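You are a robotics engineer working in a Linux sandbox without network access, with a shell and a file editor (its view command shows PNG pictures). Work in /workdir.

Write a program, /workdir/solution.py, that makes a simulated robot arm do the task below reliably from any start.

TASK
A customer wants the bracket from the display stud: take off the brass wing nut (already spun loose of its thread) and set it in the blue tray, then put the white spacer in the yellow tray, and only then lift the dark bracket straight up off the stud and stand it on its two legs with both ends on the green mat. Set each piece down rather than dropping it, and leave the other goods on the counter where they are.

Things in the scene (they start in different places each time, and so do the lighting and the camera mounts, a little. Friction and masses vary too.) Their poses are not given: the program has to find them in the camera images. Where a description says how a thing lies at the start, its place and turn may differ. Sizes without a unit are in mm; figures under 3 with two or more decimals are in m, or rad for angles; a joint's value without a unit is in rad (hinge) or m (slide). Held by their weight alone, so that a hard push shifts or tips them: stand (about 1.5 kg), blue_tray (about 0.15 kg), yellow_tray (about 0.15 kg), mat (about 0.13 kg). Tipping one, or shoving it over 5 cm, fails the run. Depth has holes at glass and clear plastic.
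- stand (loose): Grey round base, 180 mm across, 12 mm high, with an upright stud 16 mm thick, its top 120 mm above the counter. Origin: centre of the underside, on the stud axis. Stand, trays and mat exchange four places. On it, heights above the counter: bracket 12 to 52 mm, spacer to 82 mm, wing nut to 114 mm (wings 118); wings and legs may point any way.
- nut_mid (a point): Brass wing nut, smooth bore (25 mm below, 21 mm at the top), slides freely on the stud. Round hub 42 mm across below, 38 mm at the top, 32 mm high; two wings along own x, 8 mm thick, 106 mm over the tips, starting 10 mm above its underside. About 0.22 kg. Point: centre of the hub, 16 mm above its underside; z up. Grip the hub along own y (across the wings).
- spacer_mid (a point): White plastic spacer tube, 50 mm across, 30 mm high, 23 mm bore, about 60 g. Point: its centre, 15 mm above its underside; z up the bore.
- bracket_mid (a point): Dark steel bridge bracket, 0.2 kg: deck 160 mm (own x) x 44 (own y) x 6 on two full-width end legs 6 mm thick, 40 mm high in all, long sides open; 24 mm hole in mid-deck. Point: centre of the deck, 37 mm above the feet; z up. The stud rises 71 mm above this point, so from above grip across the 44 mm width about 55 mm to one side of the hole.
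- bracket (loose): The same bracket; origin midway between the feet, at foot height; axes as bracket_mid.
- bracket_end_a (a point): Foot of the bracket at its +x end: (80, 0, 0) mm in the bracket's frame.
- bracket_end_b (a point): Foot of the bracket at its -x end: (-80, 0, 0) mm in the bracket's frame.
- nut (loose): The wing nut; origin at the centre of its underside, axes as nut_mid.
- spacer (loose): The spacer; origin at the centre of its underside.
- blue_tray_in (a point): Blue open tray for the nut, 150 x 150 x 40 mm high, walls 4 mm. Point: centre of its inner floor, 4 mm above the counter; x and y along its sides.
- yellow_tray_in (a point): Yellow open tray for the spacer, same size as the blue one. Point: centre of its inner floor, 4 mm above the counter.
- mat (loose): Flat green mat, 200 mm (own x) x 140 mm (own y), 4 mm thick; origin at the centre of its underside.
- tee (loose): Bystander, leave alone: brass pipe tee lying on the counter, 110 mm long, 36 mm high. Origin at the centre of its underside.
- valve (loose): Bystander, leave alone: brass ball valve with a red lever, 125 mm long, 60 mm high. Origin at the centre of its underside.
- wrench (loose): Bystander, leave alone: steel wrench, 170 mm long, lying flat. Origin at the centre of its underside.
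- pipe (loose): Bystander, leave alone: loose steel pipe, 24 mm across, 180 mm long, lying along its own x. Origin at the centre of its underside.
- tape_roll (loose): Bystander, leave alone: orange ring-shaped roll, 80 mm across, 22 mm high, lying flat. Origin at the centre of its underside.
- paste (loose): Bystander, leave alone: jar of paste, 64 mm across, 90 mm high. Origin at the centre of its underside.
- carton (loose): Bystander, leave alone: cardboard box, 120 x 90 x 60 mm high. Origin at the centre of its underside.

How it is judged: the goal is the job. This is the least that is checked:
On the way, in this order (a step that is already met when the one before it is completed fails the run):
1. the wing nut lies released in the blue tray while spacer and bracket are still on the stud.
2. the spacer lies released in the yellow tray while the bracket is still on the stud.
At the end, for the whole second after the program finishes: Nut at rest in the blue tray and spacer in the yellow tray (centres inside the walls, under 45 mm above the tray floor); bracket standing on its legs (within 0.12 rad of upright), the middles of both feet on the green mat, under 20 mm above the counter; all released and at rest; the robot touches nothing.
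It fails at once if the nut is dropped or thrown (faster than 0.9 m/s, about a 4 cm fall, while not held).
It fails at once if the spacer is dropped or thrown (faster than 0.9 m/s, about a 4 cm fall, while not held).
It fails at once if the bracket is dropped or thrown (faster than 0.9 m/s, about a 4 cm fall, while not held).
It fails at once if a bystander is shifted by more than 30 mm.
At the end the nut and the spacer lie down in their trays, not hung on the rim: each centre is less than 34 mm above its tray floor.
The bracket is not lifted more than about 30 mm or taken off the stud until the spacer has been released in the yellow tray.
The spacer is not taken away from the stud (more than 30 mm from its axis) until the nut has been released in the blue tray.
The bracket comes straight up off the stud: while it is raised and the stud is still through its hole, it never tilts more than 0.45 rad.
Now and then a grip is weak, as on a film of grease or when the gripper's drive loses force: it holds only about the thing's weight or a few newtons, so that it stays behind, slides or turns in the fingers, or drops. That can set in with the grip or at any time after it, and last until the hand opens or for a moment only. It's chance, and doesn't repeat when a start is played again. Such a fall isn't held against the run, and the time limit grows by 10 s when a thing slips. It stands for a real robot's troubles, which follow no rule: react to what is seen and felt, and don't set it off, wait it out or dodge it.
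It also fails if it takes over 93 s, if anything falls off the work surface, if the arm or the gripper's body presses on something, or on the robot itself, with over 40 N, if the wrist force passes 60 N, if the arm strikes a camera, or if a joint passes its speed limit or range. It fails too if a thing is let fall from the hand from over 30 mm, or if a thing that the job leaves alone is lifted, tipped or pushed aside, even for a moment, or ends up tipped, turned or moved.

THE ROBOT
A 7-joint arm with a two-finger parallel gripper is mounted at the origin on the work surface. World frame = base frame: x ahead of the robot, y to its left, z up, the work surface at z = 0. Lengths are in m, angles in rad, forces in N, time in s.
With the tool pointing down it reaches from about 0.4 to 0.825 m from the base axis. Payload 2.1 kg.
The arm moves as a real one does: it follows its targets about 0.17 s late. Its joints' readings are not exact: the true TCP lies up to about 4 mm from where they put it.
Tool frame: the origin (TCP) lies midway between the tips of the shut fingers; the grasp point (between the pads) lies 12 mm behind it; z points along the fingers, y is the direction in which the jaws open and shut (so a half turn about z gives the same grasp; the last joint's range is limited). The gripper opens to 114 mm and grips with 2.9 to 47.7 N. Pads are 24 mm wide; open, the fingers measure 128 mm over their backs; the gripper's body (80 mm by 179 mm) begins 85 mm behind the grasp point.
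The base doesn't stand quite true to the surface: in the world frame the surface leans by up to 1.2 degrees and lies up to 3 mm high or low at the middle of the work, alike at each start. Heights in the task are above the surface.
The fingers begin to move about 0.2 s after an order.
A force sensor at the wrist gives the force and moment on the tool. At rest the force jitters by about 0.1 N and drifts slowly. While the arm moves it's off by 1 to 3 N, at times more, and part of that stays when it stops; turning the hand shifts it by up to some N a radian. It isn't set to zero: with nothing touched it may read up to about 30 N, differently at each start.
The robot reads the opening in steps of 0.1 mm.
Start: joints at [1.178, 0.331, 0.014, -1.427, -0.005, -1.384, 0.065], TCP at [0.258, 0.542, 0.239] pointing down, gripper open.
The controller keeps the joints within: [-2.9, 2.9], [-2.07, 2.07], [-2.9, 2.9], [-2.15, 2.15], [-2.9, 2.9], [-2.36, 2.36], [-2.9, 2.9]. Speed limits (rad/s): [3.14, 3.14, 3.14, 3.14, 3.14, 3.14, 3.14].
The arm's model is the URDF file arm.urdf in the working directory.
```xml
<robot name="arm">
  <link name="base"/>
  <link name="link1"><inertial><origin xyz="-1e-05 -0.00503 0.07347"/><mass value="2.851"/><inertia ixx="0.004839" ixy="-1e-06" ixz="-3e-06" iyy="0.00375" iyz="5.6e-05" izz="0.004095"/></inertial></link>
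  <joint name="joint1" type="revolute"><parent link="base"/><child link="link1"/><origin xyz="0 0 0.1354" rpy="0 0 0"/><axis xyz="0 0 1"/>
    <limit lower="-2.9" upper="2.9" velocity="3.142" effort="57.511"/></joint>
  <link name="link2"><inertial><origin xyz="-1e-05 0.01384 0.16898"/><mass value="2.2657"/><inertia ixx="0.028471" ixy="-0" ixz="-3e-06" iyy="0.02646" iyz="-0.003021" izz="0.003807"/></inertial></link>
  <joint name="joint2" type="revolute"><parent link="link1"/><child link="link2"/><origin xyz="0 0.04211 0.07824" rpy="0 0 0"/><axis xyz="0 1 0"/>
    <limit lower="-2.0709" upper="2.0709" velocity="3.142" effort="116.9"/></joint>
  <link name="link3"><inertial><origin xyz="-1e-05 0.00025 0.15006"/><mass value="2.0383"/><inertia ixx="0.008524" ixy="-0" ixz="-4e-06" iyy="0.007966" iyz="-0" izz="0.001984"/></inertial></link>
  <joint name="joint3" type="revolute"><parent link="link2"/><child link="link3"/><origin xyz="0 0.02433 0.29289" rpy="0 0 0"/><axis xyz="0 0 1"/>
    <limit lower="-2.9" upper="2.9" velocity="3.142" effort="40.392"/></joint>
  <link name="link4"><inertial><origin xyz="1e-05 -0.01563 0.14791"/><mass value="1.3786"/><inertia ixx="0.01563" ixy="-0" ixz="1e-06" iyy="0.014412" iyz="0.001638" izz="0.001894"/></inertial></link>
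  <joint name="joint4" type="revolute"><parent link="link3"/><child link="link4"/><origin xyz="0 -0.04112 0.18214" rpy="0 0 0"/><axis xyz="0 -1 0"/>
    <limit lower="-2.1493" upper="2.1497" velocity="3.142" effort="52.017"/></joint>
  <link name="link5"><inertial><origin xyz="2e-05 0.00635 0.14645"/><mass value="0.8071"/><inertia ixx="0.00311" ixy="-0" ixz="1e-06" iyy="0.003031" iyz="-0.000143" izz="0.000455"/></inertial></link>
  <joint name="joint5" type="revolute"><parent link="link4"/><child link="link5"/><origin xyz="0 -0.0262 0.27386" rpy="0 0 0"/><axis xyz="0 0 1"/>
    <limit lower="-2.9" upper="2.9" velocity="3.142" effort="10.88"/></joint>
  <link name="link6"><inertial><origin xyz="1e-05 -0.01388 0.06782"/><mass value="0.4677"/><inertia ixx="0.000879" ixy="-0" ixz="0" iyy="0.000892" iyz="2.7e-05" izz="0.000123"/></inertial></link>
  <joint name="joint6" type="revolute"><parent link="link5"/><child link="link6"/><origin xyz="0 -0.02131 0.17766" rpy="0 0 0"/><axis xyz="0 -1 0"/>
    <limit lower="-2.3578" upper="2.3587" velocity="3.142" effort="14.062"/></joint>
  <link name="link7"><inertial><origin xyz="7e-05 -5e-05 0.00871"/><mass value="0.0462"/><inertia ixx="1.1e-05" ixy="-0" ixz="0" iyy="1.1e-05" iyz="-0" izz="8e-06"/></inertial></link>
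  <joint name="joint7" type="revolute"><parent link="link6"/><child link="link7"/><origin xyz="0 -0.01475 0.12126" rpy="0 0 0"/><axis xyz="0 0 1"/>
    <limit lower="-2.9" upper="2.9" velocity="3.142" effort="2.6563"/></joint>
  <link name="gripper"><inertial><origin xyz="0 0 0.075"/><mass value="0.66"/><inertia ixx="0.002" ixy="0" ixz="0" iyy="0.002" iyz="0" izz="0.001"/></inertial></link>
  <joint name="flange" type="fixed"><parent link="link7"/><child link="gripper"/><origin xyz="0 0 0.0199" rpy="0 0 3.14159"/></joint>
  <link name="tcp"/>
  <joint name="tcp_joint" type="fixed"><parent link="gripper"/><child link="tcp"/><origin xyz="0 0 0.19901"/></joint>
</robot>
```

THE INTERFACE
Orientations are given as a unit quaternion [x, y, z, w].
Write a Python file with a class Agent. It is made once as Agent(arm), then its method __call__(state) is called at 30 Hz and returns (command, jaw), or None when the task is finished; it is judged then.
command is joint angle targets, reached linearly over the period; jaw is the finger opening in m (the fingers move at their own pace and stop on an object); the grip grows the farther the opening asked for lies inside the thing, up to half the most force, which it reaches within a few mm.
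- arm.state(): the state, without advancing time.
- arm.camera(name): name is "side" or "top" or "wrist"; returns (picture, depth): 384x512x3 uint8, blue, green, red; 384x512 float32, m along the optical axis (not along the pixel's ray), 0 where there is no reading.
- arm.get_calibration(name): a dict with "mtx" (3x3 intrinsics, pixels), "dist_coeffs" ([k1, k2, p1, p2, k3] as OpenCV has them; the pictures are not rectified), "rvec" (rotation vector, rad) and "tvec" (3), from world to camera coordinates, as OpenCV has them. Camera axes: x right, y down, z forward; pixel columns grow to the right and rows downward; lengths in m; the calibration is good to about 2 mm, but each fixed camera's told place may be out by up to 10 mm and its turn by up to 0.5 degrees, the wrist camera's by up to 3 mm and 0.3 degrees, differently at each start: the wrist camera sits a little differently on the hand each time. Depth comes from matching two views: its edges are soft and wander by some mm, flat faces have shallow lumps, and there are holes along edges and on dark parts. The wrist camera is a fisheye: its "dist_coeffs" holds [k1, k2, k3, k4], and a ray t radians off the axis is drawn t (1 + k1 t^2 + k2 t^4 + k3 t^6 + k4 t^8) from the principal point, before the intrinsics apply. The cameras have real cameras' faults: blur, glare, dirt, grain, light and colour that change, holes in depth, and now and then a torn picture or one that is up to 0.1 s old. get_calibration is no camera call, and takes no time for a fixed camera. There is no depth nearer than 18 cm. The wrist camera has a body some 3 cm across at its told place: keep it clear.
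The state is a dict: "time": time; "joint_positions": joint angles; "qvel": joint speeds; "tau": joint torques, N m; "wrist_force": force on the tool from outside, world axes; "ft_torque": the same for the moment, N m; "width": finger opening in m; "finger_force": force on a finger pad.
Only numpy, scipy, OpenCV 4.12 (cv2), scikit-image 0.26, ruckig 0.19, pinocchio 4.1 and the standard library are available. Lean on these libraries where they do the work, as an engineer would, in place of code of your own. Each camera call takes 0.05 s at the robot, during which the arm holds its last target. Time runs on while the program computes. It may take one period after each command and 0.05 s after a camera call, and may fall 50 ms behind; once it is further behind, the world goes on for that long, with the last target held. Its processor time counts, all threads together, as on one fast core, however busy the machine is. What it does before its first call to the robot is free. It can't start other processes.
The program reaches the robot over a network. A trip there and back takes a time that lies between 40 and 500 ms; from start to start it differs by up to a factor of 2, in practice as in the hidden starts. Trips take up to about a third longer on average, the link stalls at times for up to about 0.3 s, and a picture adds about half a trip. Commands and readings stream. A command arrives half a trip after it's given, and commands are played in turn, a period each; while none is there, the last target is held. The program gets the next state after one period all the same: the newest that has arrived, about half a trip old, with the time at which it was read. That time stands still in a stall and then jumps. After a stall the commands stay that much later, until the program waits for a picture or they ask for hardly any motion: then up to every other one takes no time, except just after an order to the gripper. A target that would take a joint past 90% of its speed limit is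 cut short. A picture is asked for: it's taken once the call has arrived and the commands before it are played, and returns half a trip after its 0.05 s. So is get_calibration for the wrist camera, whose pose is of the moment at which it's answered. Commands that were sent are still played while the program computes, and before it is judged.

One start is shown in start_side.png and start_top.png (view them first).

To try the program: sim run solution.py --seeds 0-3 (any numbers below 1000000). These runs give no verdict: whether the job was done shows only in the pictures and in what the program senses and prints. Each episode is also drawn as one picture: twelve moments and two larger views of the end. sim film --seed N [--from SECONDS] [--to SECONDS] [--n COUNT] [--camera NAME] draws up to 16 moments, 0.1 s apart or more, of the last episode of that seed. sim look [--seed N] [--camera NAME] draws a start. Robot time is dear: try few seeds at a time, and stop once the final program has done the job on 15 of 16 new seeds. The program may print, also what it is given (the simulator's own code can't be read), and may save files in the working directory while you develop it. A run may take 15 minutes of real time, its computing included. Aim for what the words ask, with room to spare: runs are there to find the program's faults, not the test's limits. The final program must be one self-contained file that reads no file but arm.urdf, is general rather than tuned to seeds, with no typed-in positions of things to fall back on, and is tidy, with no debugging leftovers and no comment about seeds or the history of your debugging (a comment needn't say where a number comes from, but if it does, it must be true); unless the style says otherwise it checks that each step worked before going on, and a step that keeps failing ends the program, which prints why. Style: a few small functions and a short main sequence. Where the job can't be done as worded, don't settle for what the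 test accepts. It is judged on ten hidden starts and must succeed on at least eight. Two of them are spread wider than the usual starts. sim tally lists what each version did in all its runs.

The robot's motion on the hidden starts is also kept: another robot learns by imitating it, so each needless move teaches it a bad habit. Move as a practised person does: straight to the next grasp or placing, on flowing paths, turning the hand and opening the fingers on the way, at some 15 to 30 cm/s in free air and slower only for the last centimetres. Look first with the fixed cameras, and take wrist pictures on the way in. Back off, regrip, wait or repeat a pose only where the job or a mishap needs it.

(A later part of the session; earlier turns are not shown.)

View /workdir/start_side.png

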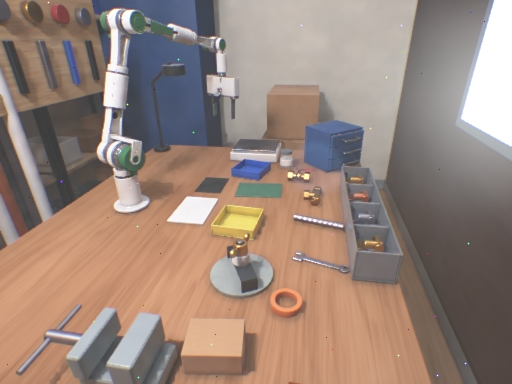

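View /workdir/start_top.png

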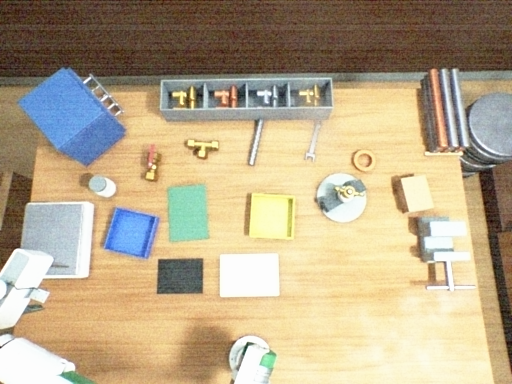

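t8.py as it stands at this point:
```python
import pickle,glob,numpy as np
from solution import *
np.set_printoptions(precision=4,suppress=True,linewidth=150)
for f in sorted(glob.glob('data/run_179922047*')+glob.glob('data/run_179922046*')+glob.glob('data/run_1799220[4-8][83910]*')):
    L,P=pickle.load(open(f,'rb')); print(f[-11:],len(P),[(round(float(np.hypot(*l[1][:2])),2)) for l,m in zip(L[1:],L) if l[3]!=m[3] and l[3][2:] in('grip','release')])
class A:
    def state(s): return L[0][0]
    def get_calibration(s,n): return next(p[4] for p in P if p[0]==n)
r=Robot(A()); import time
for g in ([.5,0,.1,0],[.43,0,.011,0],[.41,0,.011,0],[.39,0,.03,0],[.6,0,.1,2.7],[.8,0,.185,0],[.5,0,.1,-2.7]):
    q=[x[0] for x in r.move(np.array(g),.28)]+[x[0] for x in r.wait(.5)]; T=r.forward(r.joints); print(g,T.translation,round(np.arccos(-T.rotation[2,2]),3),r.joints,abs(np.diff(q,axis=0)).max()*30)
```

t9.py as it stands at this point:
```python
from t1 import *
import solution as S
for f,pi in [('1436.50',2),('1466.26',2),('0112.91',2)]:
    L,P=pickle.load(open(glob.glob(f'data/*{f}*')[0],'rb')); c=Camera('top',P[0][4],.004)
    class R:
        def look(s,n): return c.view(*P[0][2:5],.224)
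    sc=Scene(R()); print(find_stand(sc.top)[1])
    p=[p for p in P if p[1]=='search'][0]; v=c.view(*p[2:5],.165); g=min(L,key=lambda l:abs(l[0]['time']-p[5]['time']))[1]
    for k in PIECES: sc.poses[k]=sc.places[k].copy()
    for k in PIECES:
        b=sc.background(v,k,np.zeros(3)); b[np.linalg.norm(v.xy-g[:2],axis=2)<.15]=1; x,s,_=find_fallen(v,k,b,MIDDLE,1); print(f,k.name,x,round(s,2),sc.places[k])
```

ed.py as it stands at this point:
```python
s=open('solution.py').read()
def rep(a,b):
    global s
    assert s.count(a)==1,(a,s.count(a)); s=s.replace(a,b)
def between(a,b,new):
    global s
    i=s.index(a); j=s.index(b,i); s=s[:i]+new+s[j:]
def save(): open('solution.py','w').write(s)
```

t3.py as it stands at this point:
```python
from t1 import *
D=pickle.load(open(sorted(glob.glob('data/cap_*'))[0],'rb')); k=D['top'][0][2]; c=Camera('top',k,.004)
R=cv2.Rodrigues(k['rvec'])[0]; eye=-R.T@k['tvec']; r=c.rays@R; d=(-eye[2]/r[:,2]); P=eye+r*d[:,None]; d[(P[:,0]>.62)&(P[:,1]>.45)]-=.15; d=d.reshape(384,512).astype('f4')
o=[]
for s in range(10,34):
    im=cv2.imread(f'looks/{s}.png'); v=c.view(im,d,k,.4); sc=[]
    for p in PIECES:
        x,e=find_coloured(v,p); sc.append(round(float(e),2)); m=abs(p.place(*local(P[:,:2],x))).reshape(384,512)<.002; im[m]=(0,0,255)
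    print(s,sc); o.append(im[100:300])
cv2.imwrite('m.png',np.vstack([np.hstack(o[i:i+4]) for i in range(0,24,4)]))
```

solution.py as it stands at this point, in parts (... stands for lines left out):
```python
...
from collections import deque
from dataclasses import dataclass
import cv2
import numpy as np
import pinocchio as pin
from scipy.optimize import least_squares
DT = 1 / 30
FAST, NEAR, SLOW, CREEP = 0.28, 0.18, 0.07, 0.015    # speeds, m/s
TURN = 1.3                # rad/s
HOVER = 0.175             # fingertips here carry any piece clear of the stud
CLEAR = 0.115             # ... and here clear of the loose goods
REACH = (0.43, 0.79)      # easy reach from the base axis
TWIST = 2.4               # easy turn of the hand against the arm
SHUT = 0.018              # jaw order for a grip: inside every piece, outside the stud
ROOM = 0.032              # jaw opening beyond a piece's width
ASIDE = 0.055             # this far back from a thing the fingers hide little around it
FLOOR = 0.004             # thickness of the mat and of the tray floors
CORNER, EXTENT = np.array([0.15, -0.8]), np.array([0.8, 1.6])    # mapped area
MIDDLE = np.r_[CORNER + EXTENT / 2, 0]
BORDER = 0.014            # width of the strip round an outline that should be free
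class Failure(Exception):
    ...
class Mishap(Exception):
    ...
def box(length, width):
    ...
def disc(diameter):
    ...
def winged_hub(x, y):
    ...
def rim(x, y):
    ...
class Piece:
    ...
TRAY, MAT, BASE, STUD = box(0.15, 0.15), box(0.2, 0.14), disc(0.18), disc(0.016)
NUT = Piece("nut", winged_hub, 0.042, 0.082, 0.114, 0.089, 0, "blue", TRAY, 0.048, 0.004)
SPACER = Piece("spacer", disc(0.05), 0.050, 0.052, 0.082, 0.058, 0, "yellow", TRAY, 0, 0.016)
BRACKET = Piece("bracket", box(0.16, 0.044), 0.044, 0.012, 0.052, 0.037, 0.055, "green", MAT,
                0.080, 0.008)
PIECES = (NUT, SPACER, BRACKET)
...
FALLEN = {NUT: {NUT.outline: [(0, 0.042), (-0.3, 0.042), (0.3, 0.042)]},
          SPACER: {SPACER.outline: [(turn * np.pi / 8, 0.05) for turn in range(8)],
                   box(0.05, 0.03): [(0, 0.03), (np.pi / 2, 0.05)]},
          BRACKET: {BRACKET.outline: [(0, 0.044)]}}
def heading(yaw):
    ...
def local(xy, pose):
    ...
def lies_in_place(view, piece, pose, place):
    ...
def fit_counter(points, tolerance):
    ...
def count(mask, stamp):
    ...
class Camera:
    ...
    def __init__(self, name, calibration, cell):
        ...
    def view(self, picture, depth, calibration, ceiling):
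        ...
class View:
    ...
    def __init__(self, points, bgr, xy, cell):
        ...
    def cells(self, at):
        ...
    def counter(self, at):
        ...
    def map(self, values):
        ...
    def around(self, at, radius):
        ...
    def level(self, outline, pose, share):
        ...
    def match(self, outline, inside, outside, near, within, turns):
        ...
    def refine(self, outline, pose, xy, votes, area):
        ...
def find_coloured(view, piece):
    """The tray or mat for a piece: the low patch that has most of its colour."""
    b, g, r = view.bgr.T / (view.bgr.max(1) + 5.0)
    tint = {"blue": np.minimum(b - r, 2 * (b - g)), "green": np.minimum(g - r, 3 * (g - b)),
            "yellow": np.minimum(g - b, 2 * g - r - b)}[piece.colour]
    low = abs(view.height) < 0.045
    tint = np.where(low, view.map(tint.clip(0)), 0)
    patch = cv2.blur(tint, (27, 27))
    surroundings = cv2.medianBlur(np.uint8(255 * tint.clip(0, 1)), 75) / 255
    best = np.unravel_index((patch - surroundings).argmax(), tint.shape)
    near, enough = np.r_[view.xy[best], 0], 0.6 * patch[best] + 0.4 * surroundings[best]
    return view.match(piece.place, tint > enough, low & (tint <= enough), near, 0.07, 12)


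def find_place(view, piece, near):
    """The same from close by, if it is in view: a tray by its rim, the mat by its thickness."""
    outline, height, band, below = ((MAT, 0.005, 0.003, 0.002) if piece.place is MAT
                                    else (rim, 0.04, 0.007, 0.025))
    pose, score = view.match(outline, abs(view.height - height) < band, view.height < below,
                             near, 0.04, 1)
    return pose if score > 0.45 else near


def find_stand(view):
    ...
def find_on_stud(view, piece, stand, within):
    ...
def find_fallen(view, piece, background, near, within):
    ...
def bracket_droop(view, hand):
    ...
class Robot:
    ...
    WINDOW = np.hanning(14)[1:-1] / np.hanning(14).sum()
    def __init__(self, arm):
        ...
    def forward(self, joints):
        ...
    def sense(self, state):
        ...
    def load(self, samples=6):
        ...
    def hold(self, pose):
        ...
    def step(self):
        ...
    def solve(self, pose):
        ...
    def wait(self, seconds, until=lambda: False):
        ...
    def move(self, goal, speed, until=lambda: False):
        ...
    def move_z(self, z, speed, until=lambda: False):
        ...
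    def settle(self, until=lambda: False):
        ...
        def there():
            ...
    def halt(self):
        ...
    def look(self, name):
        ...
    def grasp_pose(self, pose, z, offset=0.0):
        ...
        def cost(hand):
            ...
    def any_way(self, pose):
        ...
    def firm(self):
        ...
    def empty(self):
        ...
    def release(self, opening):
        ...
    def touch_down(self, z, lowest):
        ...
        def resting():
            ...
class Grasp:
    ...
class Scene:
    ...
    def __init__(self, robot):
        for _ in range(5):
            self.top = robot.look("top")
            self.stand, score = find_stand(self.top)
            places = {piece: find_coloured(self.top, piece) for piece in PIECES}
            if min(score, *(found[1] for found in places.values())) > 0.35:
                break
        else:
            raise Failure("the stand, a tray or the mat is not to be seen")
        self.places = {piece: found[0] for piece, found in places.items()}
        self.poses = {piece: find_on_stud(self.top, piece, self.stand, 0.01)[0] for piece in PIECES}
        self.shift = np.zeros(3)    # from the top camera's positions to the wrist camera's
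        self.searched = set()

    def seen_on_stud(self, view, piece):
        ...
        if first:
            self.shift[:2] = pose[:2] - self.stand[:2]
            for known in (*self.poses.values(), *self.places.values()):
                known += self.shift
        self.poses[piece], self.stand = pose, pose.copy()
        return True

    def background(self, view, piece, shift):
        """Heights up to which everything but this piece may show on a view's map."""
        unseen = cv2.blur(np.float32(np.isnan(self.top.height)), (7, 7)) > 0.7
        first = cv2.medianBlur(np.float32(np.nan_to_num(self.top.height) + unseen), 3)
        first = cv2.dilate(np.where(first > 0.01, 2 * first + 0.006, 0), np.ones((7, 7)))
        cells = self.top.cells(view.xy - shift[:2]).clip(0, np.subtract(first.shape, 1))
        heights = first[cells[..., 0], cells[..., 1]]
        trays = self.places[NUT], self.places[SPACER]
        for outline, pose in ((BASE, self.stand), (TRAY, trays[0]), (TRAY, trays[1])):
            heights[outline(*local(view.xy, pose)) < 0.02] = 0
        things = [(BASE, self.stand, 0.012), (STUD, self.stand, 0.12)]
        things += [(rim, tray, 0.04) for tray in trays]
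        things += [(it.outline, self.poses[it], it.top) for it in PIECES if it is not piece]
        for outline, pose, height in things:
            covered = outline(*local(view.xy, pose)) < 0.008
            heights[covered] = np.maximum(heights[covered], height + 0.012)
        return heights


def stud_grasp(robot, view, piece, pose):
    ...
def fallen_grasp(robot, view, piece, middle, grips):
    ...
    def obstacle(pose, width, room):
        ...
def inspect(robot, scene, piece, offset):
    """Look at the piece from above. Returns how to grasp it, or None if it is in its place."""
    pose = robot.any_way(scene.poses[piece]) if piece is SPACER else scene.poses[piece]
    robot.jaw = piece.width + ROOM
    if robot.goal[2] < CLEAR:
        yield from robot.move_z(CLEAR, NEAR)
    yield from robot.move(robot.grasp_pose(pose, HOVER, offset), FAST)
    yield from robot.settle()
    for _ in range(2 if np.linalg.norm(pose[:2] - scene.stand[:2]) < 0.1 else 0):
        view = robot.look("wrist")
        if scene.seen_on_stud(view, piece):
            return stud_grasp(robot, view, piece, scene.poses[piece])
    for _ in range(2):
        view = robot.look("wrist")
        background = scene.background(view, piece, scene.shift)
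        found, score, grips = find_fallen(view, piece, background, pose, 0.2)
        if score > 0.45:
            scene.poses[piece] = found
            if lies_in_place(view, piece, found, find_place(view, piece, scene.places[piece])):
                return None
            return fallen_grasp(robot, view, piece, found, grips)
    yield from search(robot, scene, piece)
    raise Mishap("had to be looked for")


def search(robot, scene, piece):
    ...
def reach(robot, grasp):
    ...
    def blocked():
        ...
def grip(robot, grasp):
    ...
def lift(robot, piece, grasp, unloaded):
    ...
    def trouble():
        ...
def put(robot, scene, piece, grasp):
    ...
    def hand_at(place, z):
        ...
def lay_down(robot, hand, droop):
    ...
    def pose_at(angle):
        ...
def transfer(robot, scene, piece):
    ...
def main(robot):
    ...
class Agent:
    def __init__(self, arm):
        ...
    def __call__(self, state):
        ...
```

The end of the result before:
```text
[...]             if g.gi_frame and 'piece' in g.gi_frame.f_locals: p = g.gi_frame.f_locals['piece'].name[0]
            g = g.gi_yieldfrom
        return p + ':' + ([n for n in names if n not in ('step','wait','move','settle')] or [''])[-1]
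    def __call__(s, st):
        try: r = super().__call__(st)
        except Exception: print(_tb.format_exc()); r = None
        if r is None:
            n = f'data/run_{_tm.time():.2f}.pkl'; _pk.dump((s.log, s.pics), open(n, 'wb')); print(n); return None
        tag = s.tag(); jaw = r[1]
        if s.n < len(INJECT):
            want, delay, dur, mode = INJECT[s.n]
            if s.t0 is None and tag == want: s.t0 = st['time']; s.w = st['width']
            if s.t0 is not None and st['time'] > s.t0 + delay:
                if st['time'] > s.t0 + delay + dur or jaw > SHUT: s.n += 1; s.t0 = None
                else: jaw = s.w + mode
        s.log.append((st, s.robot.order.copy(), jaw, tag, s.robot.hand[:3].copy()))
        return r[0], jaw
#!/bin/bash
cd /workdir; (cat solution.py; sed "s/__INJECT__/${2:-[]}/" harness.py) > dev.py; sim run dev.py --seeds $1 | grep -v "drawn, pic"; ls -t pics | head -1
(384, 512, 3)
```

```bash
cd /workdir && cat > cap2.py <<'E'
import pickle,time
class Agent:
    def __init__(s,arm):
        o=[]
        for i in range(3):
            p,d=arm.camera('top'); o.append((p,d,arm.get_calibration('top')))
        pickle.dump(o,open(f'data/top_{time.time():.2f}.pkl','wb'))
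    def __call__(s,st): return None
E
sim run cap2.py --seeds 213; cat t1.py; cat > t8.py <<'E'
from t1 import *
o=pickle.load(open(sorted(glob.glob('data/top_*'))[-1],'rb'))
for p,d,k in o:
    v=Camera('top',k,.004).view(p,d,k,.229)
    print([ (find_coloured(v,q)[0].round(3),round(float(find_coloured(v,q)[1]),2)) for q in PIECES])
    print(p[165,222],p[235,120],p[200,314],p[240,280], p[200,200])
cv2.imwrite('m.png',np.hstack([x[0] for x in o]))
E
python t8.py
```

```text
seed 213: ran (1.63 s)
  peaks (forces smoothed over 0.04 s; joint_speed as a share of its limit): {'wrist_N': 0.19, 'joint_speed': 0.0}
1 run
import pickle,glob,time,numpy as np,cv2
from solution import *
cv2.setNumThreads(1)
np.set_printoptions(precision=4,suppress=True)
def V(im,d,k,z=None):
    c=Camera('top',k,.004) if z is None else Camera('wrist',k,.002); t=time.process_time(); v=c.view(im,d,k,z or .4); v.t=time.process_time()-t; return v
def T(f,*a):
    t=time.process_time(); r=f(*a); print('  ',f.__name__,r[0],round(r[1],2),f'{time.process_time()-t:.3f}s'); return r
if __name__=='__main__':
  for f in sorted(glob.glob('data/cap_*')):
    D=pickle.load(open(f,'rb'))
    for im,d,k,st in D['top'][:1]:
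        v=V(im,d,k); print(f,v.t,v.plane,'vise',v.level(box(.3,.2),np.array([.35,-.68,0]),99)); s,_=T(find_stand,v)
        for p in PIECES: T(find_coloured,v,p); T(find_on_stud,v,p,s,.01)
  for f,c,Y in [('data/exp_1799217142.873.pkl',[.542,-.154,0],[-.09,.03,-.067]),('data/exp_1799217233.516.pkl',[.562,-.226,0],[.007,1.436,.066])]:
    L,P=pickle.load(open(f,'rb')); c=np.array(c)
    for cam,tag,im,d,k,st in P:
        if cam!='wrist': continue
        h=min(L,key=lambda l:abs(l[0]['time']-st['time']+.1))[1]; v=V(im,d,k,h[2]-.02); p=PIECES[int(tag[0])]; print(tag,h,v.t,v.counter(h))
        if tag[1:]=='go': c,_=T(find_on_stud,v,p,c,.04)
        if tag[1:] in('carry','up'): T(find_place,v,p,np.r_[h[:2]+p.offset*heading(h[3]),Y[int(tag[0])]])
        if tag in('2carry','2lift'): print(bracket_droop(v,h))
[(array([ 0.527, -0.236, -0.092]), 0.87), (array([ 0.643,  0.1  , -0.104]), 0.63), (array([ 0.372,  0.45 , -0.028]), 0.65)]
[114 226 248] [ 89 116  90] [191 118  95] [ 72 106 166] [ 90 125 189]
[(array([ 0.526, -0.235, -0.091]), 0.88), (array([ 0.643,  0.101, -0.104]), 0.83), (array([ 0.372,  0.449, -0.002]), 0.64)]
[151 250 253] [110 141 110] [229 148 120] [ 88 127 198] [114 157 227]
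[(array([ 0.527, -0.235, -0.088]), 0.87), (array([ 0.643,  0.101, -0.112]), 0.76), (array([ 0.371,  0.45 , -0.003]), 0.64)]
[100 207 239] [ 90 117  90] [181 111  89] [ 73 107 168] [ 84 117 179]
```

```bash
cd /workdir && ls -t pics | grep 213; ls -lt data | head -5
```

View /workdir/m.png

```text
part_2_213.png
film_62_213.png
total 635664
-rw-r--r-- 1 agent agent  4130156 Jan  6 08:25 top_1799223942.55.pkl
-rw-r--r-- 1 agent agent 10125048 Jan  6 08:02 run_1799222522.50.pkl
-rw-r--r-- 1 agent agent 10203995 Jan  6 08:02 run_1799222521.83.pkl
-rw-r--r-- 1 agent agent 14329645 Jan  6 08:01 run_1799222519.87.pkl
```

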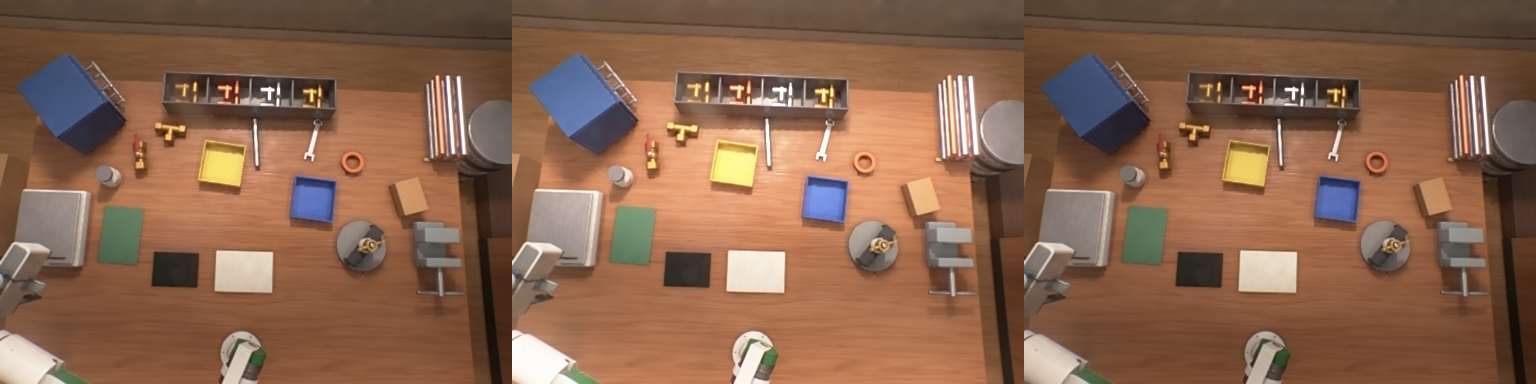

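```bash
cd /workdir && cat > t9.py <<'E'
from t1 import *
o=pickle.load(open(sorted(glob.glob('data/top_*'))[-1],'rb'))
p,d,k=o[1]; c=Camera('top',k,.004)
for g in (1,1.1,1.2,1.3,1.45,1.6):
  for cast in ((1,1,1),(.92,1.04,1.04),(1.08,1,.92)):
    v=c.view((p*g*np.array(cast)).clip(0,255).astype('u1'),d,k,.229)
    print(g,cast,[(*find_coloured(v,q)[0][:2].round(2).tolist(),round(float(find_coloured(v,q)[1]),2)) for q in PIECES])
E
python t9.py
```

View /workdir/pics/part_2_213.png

```text
1 (1, 1, 1) [(0.53, -0.24, 0.88), (0.64, 0.1, 0.83), (0.37, 0.45, 0.64)]
1 (0.92, 1.04, 1.04) [(0.53, -0.24, 0.84), (0.64, 0.1, 0.87), (0.37, 0.45, 0.63)]
1 (1.08, 1, 0.92) [(0.53, -0.23, 0.94), (0.64, 0.1, 0.95), (0.37, 0.45, 0.71)]
1.1 (1, 1, 1) [(0.53, -0.24, 0.88), (0.65, 0.1, 0.86), (0.37, 0.45, 0.63)]
1.1 (0.92, 1.04, 1.04) [(0.53, -0.24, 0.84), (0.64, 0.1, 0.85), (0.37, 0.45, 0.63)]
1.1 (1.08, 1, 0.92) [(0.53, -0.23, 0.94), (0.64, 0.1, 0.93), (0.37, 0.45, 0.7)]
1.2 (1, 1, 1) [(0.53, -0.24, 0.89), (0.64, 0.1, 0.81), (0.37, 0.45, 0.64)]
1.2 (0.92, 1.04, 1.04) [(0.53, -0.24, 0.84), (0.35, 0.45, 0.64), (0.37, 0.45, 0.64)]
1.2 (1.08, 1, 0.92) [(0.53, -0.23, 0.95), (0.64, 0.1, 0.82), (0.37, 0.45, 0.7)]
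1.3 (1, 1, 1) [(0.53, -0.24, 0.91), (0.35, 0.45, 0.64), (0.37, 0.45, 0.63)]
1.3 (0.92, 1.04, 1.04) [(0.53, -0.24, 0.85), (0.35, 0.45, 0.64), (0.37, 0.45, 0.63)]
1.3 (1.08, 1, 0.92) [(0.53, -0.23, 0.96), (0.64, 0.1, 0.69), (0.37, 0.45, 0.7)]
1.45 (1, 1, 1) [(0.53, -0.23, 0.93), (0.35, 0.45, 0.64), (0.37, 0.45, 0.64)]
1.45 (0.92, 1.04, 1.04) [(0.53, -0.24, 0.87), (0.35, 0.45, 0.64), (0.37, 0.45, 0.64)]
1.45 (1.08, 1, 0.92) [(0.53, -0.23, 0.98), (0.35, 0.45, 0.65), (0.37, 0.45, 0.7)]
1.6 (1, 1, 1) [(0.53, -0.23, 0.59), (0.36, 0.45, 0.58), (0.37, 0.45, 0.64)]
1.6 (0.92, 1.04, 1.04) [(0.53, -0.23, 0.28), (0.36, 0.45, 0.49), (0.37, 0.45, 0.63)]
1.6 (1.08, 1, 0.92) [(0.53, -0.23, 0.41), (0.55, -0.42, 0.4), (0.37, 0.45, 0.7)]
```

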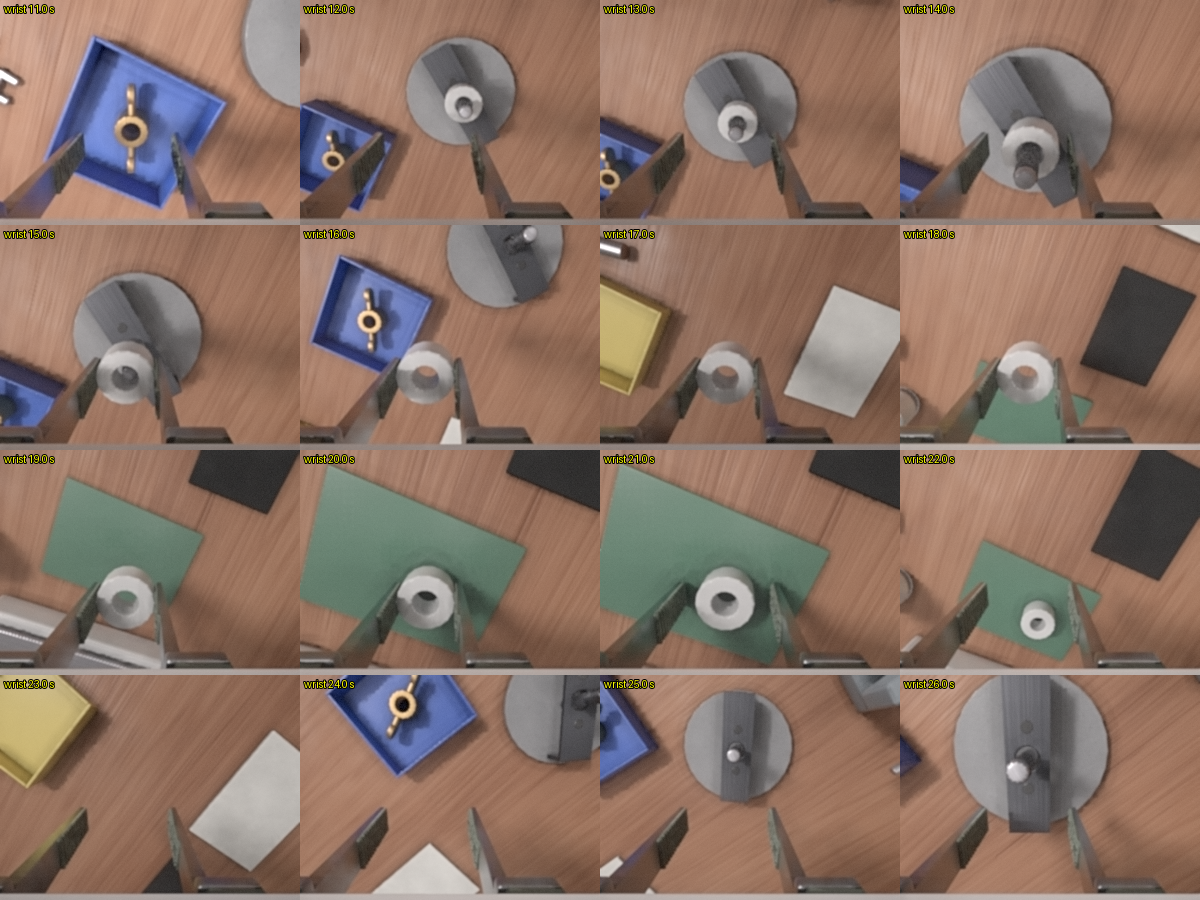

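```bash
cd /workdir && cat > t10.py <<'E'
from t1 import *
import solution as S
for f in sorted(glob.glob('data/run_*')):
    L,P=pickle.load(open(f,'rb')); v=V(*P[0][2:5]); pl={p:find_coloured(v,p)[0] for p in PIECES}
    out=[[round(1000*v.level(rim,pl[p],75)) for p in PIECES], [round(1000*v.level(box(.1,.1),pl[p],50)) for p in PIECES]]
    for cam,tag,im,d,k,st in P:
        if cam=='wrist' and tag=='put':
            h=min(L,key=lambda l:abs(l[0]['time']-st['time']+.1)); p={q.name[0]:q for q in PIECES}[h[3][0]]; w=V(im,d,k,h[1][2]-.01)
            o,he,b,be=((MAT,.005,.003,.002) if p.place is MAT else (rim,.04,.007,.025))
            out.append((p.name[0],round(float(w.match(o,abs(w.height-he)<b,w.height<be,pl[p],.04,1)[1]),2)))
    print(f[-10:],out)
E
python t10.py
```

```text
477.81.pkl [[28, 26, 7], [5, 6, 6], ('n', 0.7), ('s', 0.66), ('b', 0.66)]
489.09.pkl [[29, 24, 5], [6, 4, 5], ('n', 0.67), ('s', 0.68), ('b', 0.64)]
500.94.pkl [[28, 14, 7], [4, 5, 4], ('n', 0.69), ('s', 0.62), ('b', 0.67)]
504.18.pkl [[29, 22, 6], [6, 4, 5], ('n', 0.69), ('s', 0.68), ('b', 0.67)]
597.21.pkl [[28, 25, 7], [5, 4, 4]]
601.34.pkl [[26, 30, 6], [5, 5, 4]]
605.37.pkl [[25, 27, 5], [3, 6, 4]]
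683.43.pkl [[23, 28, 7], [3, 7, 5]]
767.73.pkl [[26, 30, 6], [5, 5, 4], ('n', 0.64)]
901.17.pkl [[28, 25, 7], [5, 4, 4], ('n', 0.63), ('s', 0.65), ('b', 0.97)]
487.87.pkl [[28, 25, 6], [6, 4, 4], ('n', 0.61), ('s', 0.65), ('b', 0.61)]
501.29.pkl [[27, 26, 6], [5, 6, 6], ('n', 0.61), ('s', 0.69), ('b', 0.68)]
556.98.pkl [[29, 24, 7], [4, 5, 5], ('n', 0.58), ('s', 0.57), ('b', 0.63)]
579.06.pkl [[23, 26, 6], [5, 5, 5], ('n', 0.62), ('s', 0.69), ('b', 0.6)]
922.91.pkl [[23, 20, 6], [5, 4, 5], ('n', 0.66), ('s', 0.67), ('b', 0.96)]
001.32.pkl [[24, 22, 8], [6, 5, 4], ('n', 0.64), ('s', 0.63), ('b', 0.77)]
112.91.pkl [[24, 23, 6], [6, 5, 5], ('n', 0.64), ('s', 0.69)]
132.73.pkl [[26, 23, 7], [6, 4, 5], ('n', 0.66), ('s', 0.63), ('b', 0.96)]
466.52.pkl [[24, 26, 6], [4, 6, 6], ('n', 0.66), ('s', 0.61), ('b', 0.73)]
476.51.pkl [[25, 25, 6], [6, 5, 4], ('n', 0.59), ('s', 0.64), ('b', 0.7)]
483.81.pkl [[24, 27, 6], [5, 5, 4], ('n', 0.69), ('s', 0.68), ('b', 0.67)]
533.07.pkl [[26, 28, 6], [5, 5, 4], ('n', 0.66), ('s', 0.64), ('b', 0.69)]
693.99.pkl [[29, 25, 7], [5, 5, 5], ('n', 0.66), ('s', 0.63), ('b', 0.76)]
711.74.pkl [[27, 25, 6], [4, 6, 4], ('n', 0.72), ('s', 0.69), ('b', 0.69)]
801.01.pkl [[23, 28, 8], [5, 4, 5], ('n', 0.66), ('s', 0.71), ('b', 0.65)]
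868.68.pkl [[27, 24, 7], [5, 4, 4], ('n', 0.68), ('s', 0.71), ('b', 0.76)]
335.39.pkl [[24, 27, 5], [6, 5, 5], ('n', 0.71), ('s', 0.69), ('b', 0.97)]
382.96.pkl [[25, 27, 7], [5, 7, 5], ('n', 0.71), ('s', 0.7), ('b', 0.97)]
436.50.pkl [[26, 27, 6], [5, 6, 6], ('n', 0.76), ('s', 0.7), ('b', 0.96)]
466.26.pkl [[26, 26, 6], [5, 6, 4], ('n', 0.65), ('s', 0.61), ('b', 0.98)]
713.68.pkl [[28, 25, 7], [6, 4, 5], ('n', 0.68), ('s', 0.68), ('b', 0.67)]
793.37.pkl [[25, 28, 5], [4, 4, 5], ('n', 0.6), ('s', 0.65), ('b', 0.63)]
022.94.pkl [[28, 25, 5], [3, 4, 5], ('n', 0.68), ('s', 0.62), ('b', 0.96)]
037.37.pkl [[27, 22, 5], [5, 4, 4], ('n', 0.66), ('s', 0.73), ('b', 0.96)]
263.14.pkl [[28, 28, 8], [5, 4, 5], ('n', 0.64), ('s', 0.68), ('b', 0.97)]
304.18.pkl [[27, 24, 6], [4, 6, 6], ('n', 0.71), ('s', 0.74), ('b', 0.97), ('b', 0.7)]
333.49.pkl [[23, 26, 5], [4, 4, 4], ('n', 0.66), ('s', 0.7), ('b', 0.97)]
519.87.pkl [[29, 25, 6], [5, 5, 5], ('n', 0.63), ('s', 0.62), ('b', 0.95)]
521.83.pkl [[23, 27, 6], [5, 4, 5], ('n', 0.66), ('s', 0.68), ('b', 0.97)]
522.50.pkl [[27, 26, 7], [5, 4, 6], ('n', 0.65), ('s', 0.6), ('b', 0.97)]
```

```bash
cd /workdir && cp solution.py v14.py && cat > e.py <<'E'
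from ed import *
rep('''    """The tray or mat for a piece: the low patch that has most of its colour."""''','''    """The tray or mat for a piece: the low patch that has most of its colour; a tray has walls."""''')
rep('''"yellow": np.minimum(g - b, 2 * g - r - b)}''','''"yellow": np.minimum(r - b, 2 * g - r - b)}''')
rep('''    return view.match(piece.place, tint > enough, low & (tint <= enough), near, 0.07, 12)
''','''    pose, score = view.match(piece.place, tint > enough, low & (tint <= enough), near, 0.07, 12)
    walled = view.level(rim, pose, 75) > 0.013
    return pose, score * (walled == (piece.place is TRAY))
''')
rep('''    """The same from close by, if it is in view: a tray by its rim, the mat by its thickness."""''','''    """The same from close by: a tray by its rim, the mat by its thickness."""''')
rep('''    pose, score = view.match(outline, abs(view.height - height) < band, view.height < below,
                             near, 0.04, 1)
    return pose if score > 0.45 else near
''','''    return view.match(outline, abs(view.height - height) < band, view.height < below, near, 0.04, 1)
''')
rep('''    def background(self, view''','''    def seen_place(self, view, piece):
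        """Whether a wrist view shows the tray or mat for the piece; if so, corrects its pose."""
        pose, score = find_place(view, piece, self.places[piece])
        if score > 0.4:
            self.places[piece] = pose
        return score > 0.4

    def background(self, view''')
rep('''            if lies_in_place(view, piece, found, find_place(view, piece, scene.places[piece])):
''','''            scene.seen_place(view, piece)
            if lies_in_place(view, piece, found, scene.places[piece]):
''')
rep('''    view = robot.look("wrist")
    scene.places[piece] = place = find_place(view, piece, scene.places[piece])
''','''    for _ in range(5):
        view = robot.look("wrist")
        if scene.seen_place(view, piece):
            break
    else:
        raise Failure(f"the {piece.colour} place for the {piece.name} is not under the hand")
    place = scene.places[piece]
''')
rep("for _ in range(5):\n            self.top","for _ in range(10):\n            self.top")
save()
E
python e.py; python t9.py; python t3.py | awk '{print}' ; cat > t11.py <<'E'
from t1 import *
import v14
bad={0:[0,0,0],1:[0,0,0]}
for f in sorted(glob.glob('data/run_*'))[::2]:
    L,P=pickle.load(open(f,'rb')); p,d,k=P[0][2:5]; c=Camera('top',k,.004); v=c.view(p,d,k,.229); ref=[find_coloured(v,q)[0] for q in PIECES]; row=[]
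    for g in (.4,1,1.3,1.6):
      for cast in ((1,1,1),(.88,1.04,1.08),(1.12,1,.9),(.95,1.08,.95)):
        v=c.view((p*g*np.array(cast)).clip(0,255).astype('u1'),d,k,.229)
        for j,(F,PP) in enumerate(((v14.find_coloured,v14.PIECES),(find_coloured,PIECES))):
            r=[F(v,q) for q in PP]
            e=max(np.linalg.norm(x[0][:2]-y[:2]) for x,y in zip(r,ref)); s=min(x[1] for x in r)
            i=1 if s<=.35 else (0 if e<.025 else 2); bad[j][i]+=1
            if j and i: row.append((g,cast,'retry' if i==1 else f'WRONG {e:.3f}'))
    print(f[-10:],row)
print('ok, retry, wrong: old',bad[0],'new',bad[1])
E
python t11.py
```

```text
1 (1, 1, 1) [(0.53, -0.24, 0.88), (0.64, 0.1, 0.83), (0.37, 0.45, 0.64)]
1 (0.92, 1.04, 1.04) [(0.53, -0.24, 0.84), (0.64, 0.1, 0.87), (0.37, 0.45, 0.63)]
1 (1.08, 1, 0.92) [(0.53, -0.23, 0.94), (0.64, 0.1, 0.91), (0.37, 0.45, 0.71)]
1.1 (1, 1, 1) [(0.53, -0.24, 0.88), (0.65, 0.1, 0.86), (0.37, 0.45, 0.63)]
1.1 (0.92, 1.04, 1.04) [(0.53, -0.24, 0.84), (0.64, 0.1, 0.85), (0.37, 0.45, 0.63)]
1.1 (1.08, 1, 0.92) [(0.53, -0.23, 0.94), (0.64, 0.1, 0.93), (0.37, 0.45, 0.7)]
1.2 (1, 1, 1) [(0.53, -0.24, 0.89), (0.64, 0.1, 0.81), (0.37, 0.45, 0.64)]
1.2 (0.92, 1.04, 1.04) [(0.53, -0.24, 0.84), (0.64, 0.1, 0.7), (0.37, 0.45, 0.64)]
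1.2 (1.08, 1, 0.92) [(0.53, -0.23, 0.95), (0.64, 0.1, 0.82), (0.37, 0.45, 0.7)]
1.3 (1, 1, 1) [(0.53, -0.24, 0.91), (0.64, 0.1, 0.68), (0.37, 0.45, 0.63)]
1.3 (0.92, 1.04, 1.04) [(0.53, -0.24, 0.85), (0.69, 0.1, 0.0), (0.37, 0.45, 0.63)]
1.3 (1.08, 1, 0.92) [(0.53, -0.23, 0.96), (0.64, 0.1, 0.69), (0.37, 0.45, 0.7)]
1.45 (1, 1, 1) [(0.53, -0.23, 0.93), (0.67, 0.16, 0.0), (0.37, 0.45, 0.64)]
1.45 (0.92, 1.04, 1.04) [(0.53, -0.24, 0.87), (0.7, -0.12, 0.0), (0.37, 0.45, 0.64)]
1.45 (1.08, 1, 0.92) [(0.53, -0.23, 0.98), (0.68, 0.2, 0.0), (0.37, 0.45, 0.7)]
1.6 (1, 1, 1) [(0.53, -0.23, 0.59), (0.83, 0.41, 0.47), (0.37, 0.45, 0.64)]
1.6 (0.92, 1.04, 1.04) [(0.53, -0.23, 0.28), (0.87, 0.41, 0.0), (0.37, 0.45, 0.63)]
1.6 (1.08, 1, 0.92) [(0.53, -0.23, 0.41), (0.55, -0.42, 0.0), (0.37, 0.45, 0.7)]
10 [0.0, 0.0, 0.65]
11 [0.0, 0.0, 0.78]
12 [0.0, 0.0, 0.72]
13 [0.0, 0.0, 0.75]
14 [0.0, 0.0, 0.81]
15 [0.0, 0.0, 0.8]
16 [0.0, 0.0, 0.65]
17 [0.0, 0.0, 0.91]
18 [0.0, 0.0, 0.76]
19 [0.0, 0.0, 0.7]
20 [0.0, 0.0, 0.9]
21 [0.0, 0.0, 0.84]
22 [0.0, 0.0, 0.76]
23 [0.0, 0.0, 0.81]
24 [0.0, 0.0, 0.68]
25 [0.0, 0.0, 0.51]
26 [0.0, 0.0, 0.99]
27 [0.0, 0.0, 0.67]
28 [0.0, 0.0, 0.66]
29 [0.0, 0.0, 0.73]
30 [0.0, 0.0, 0.87]
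31 [0.0, 0.0, 0.71]
32 [0.0, 0.0, 0.81]
33 [0.0, 0.0, 0.79]
477.81.pkl [(0.4, (1.12, 1, 0.9), 'retry'), (0.4, (0.95, 1.08, 0.95), 'retry'), (1, (1.12, 1, 0.9), 'retry'), (1, (0.95, 1.08, 0.95), 'retry'), (1.3, (1.12, 1, 0.9), 'retry'), (1.3, (0.95, 1.08, 0.95), 'retry'), (1.6, (0.88, 1.04, 1.08), 'retry'), (1.6, (1.12, 1, 0.9), 'retry'), (1.6, (0.95, 1.08, 0.95), 'retry')]
500.94.pkl [(0.4, (0.88, 1.04, 1.08), 'retry'), (0.4, (1.12, 1, 0.9), 'retry'), (0.4, (0.95, 1.08, 0.95), 'retry'), (1, (0.88, 1.04, 1.08), 'retry'), (1, (1.12, 1, 0.9), 'retry'), (1, (0.95, 1.08, 0.95), 'retry'), (1.3, (1, 1, 1), 'retry'), (1.3, (0.88, 1.04, 1.08), 'retry'), (1.3, (1.12, 1, 0.9), 'retry'), (1.3, (0.95, 1.08, 0.95), 'retry'), (1.6, (1, 1, 1), 'retry'), (1.6, (0.88, 1.04, 1.08), 'retry'), (1.6, (1.12, 1, 0.9), 'retry'), (1.6, (0.95, 1.08, 0.95), 'retry')]
597.21.pkl [(0.4, (0.95, 1.08, 0.95), 'retry'), (1, (0.95, 1.08, 0.95), 'retry'), (1.3, (0.95, 1.08, 0.95), 'retry'), (1.6, (0.95, 1.08, 0.95), 'retry')]
605.37.pkl []
767.73.pkl [(0.4, (1.12, 1, 0.9), 'retry'), (0.4, (0.95, 1.08, 0.95), 'retry'), (1, (1.12, 1, 0.9), 'retry'), (1, (0.95, 1.08, 0.95), 'retry'), (1.3, (1.12, 1, 0.9), 'retry'), (1.3, (0.95, 1.08, 0.95), 'retry'), (1.6, (1.12, 1, 0.9), 'retry'), (1.6, (0.95, 1.08, 0.95), 'retry')]
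487.87.pkl [(0.4, (1.12, 1, 0.9), 'retry'), (1, (1.12, 1, 0.9), 'retry'), (1.3, (1.12, 1, 0.9), 'retry'), (1.6, (1, 1, 1), 'retry'), (1.6, (0.88, 1.04, 1.08), 'retry'), (1.6, (1.12, 1, 0.9), 'retry'), (1.6, (0.95, 1.08, 0.95), 'retry')]
556.98.pkl []
922.91.pkl []
112.91.pkl []
466.52.pkl [(0.4, (1.12, 1, 0.9), 'retry'), (0.4, (0.95, 1.08, 0.95), 'retry'), (1, (1.12, 1, 0.9), 'retry'), (1, (0.95, 1.08, 0.95), 'retry'), (1.3, (1, 1, 1), 'retry'), (1.3, (0.88, 1.04, 1.08), 'retry'), (1.3, (1.12, 1, 0.9), 'retry'), (1.3, (0.95, 1.08, 0.95), 'retry'), (1.6, (1, 1, 1), 'retry'), (1.6, (0.88, 1.04, 1.08), 'retry'), (1.6, (1.12, 1, 0.9), 'retry'), (1.6, (0.95, 1.08, 0.95), 'retry')]
483.81.pkl [(1.6, (0.88, 1.04, 1.08), 'retry'), (1.6, (1.12, 1, 0.9), 'retry'), (1.6, (0.95, 1.08, 0.95), 'retry')]
693.99.pkl [(0.4, (1.12, 1, 0.9), 'retry'), (1, (1.12, 1, 0.9), 'retry'), (1.3, (1.12, 1, 0.9), 'retry'), (1.6, (1.12, 1, 0.9), 'retry')]
801.01.pkl []
335.39.pkl []
436.50.pkl [(0.4, (1.12, 1, 0.9), 'retry'), (0.4, (0.95, 1.08, 0.95), 'retry'), (1, (1.12, 1, 0.9), 'retry'), (1, (0.95, 1.08, 0.95), 'retry'), (1.3, (1.12, 1, 0.9), 'retry'), (1.3, (0.95, 1.08, 0.95), 'retry'), (1.6, (1.12, 1, 0.9), 'retry'), (1.6, (0.95, 1.08, 0.95), 'retry')]
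713.68.pkl [(0.4, (1.12, 1, 0.9), 'retry'), (1, (1.12, 1, 0.9), 'retry'), (1.3, (1.12, 1, 0.9), 'retry'), (1.6, (1.12, 1, 0.9), 'retry')]
022.94.pkl []
263.14.pkl [(1.6, (0.88, 1.04, 1.08), 'retry'), (1.6, (0.95, 1.08, 0.95), 'retry')]
333.49.pkl [(0.4, (1.12, 1, 0.9), 'retry'), (1, (1.12, 1, 0.9), 'retry'), (1.3, (1.12, 1, 0.9), 'retry'), (1.6, (1.12, 1, 0.9), 'retry')]
521.83.pkl [(0.4, (1.12, 1, 0.9), 'retry'), (1, (1.12, 1, 0.9), 'retry'), (1.3, (1.12, 1, 0.9), 'retry'), (1.6, (1.12, 1, 0.9), 'retry')]
ok, retry, wrong: old [244, 60, 16] new [237, 83, 0]
```

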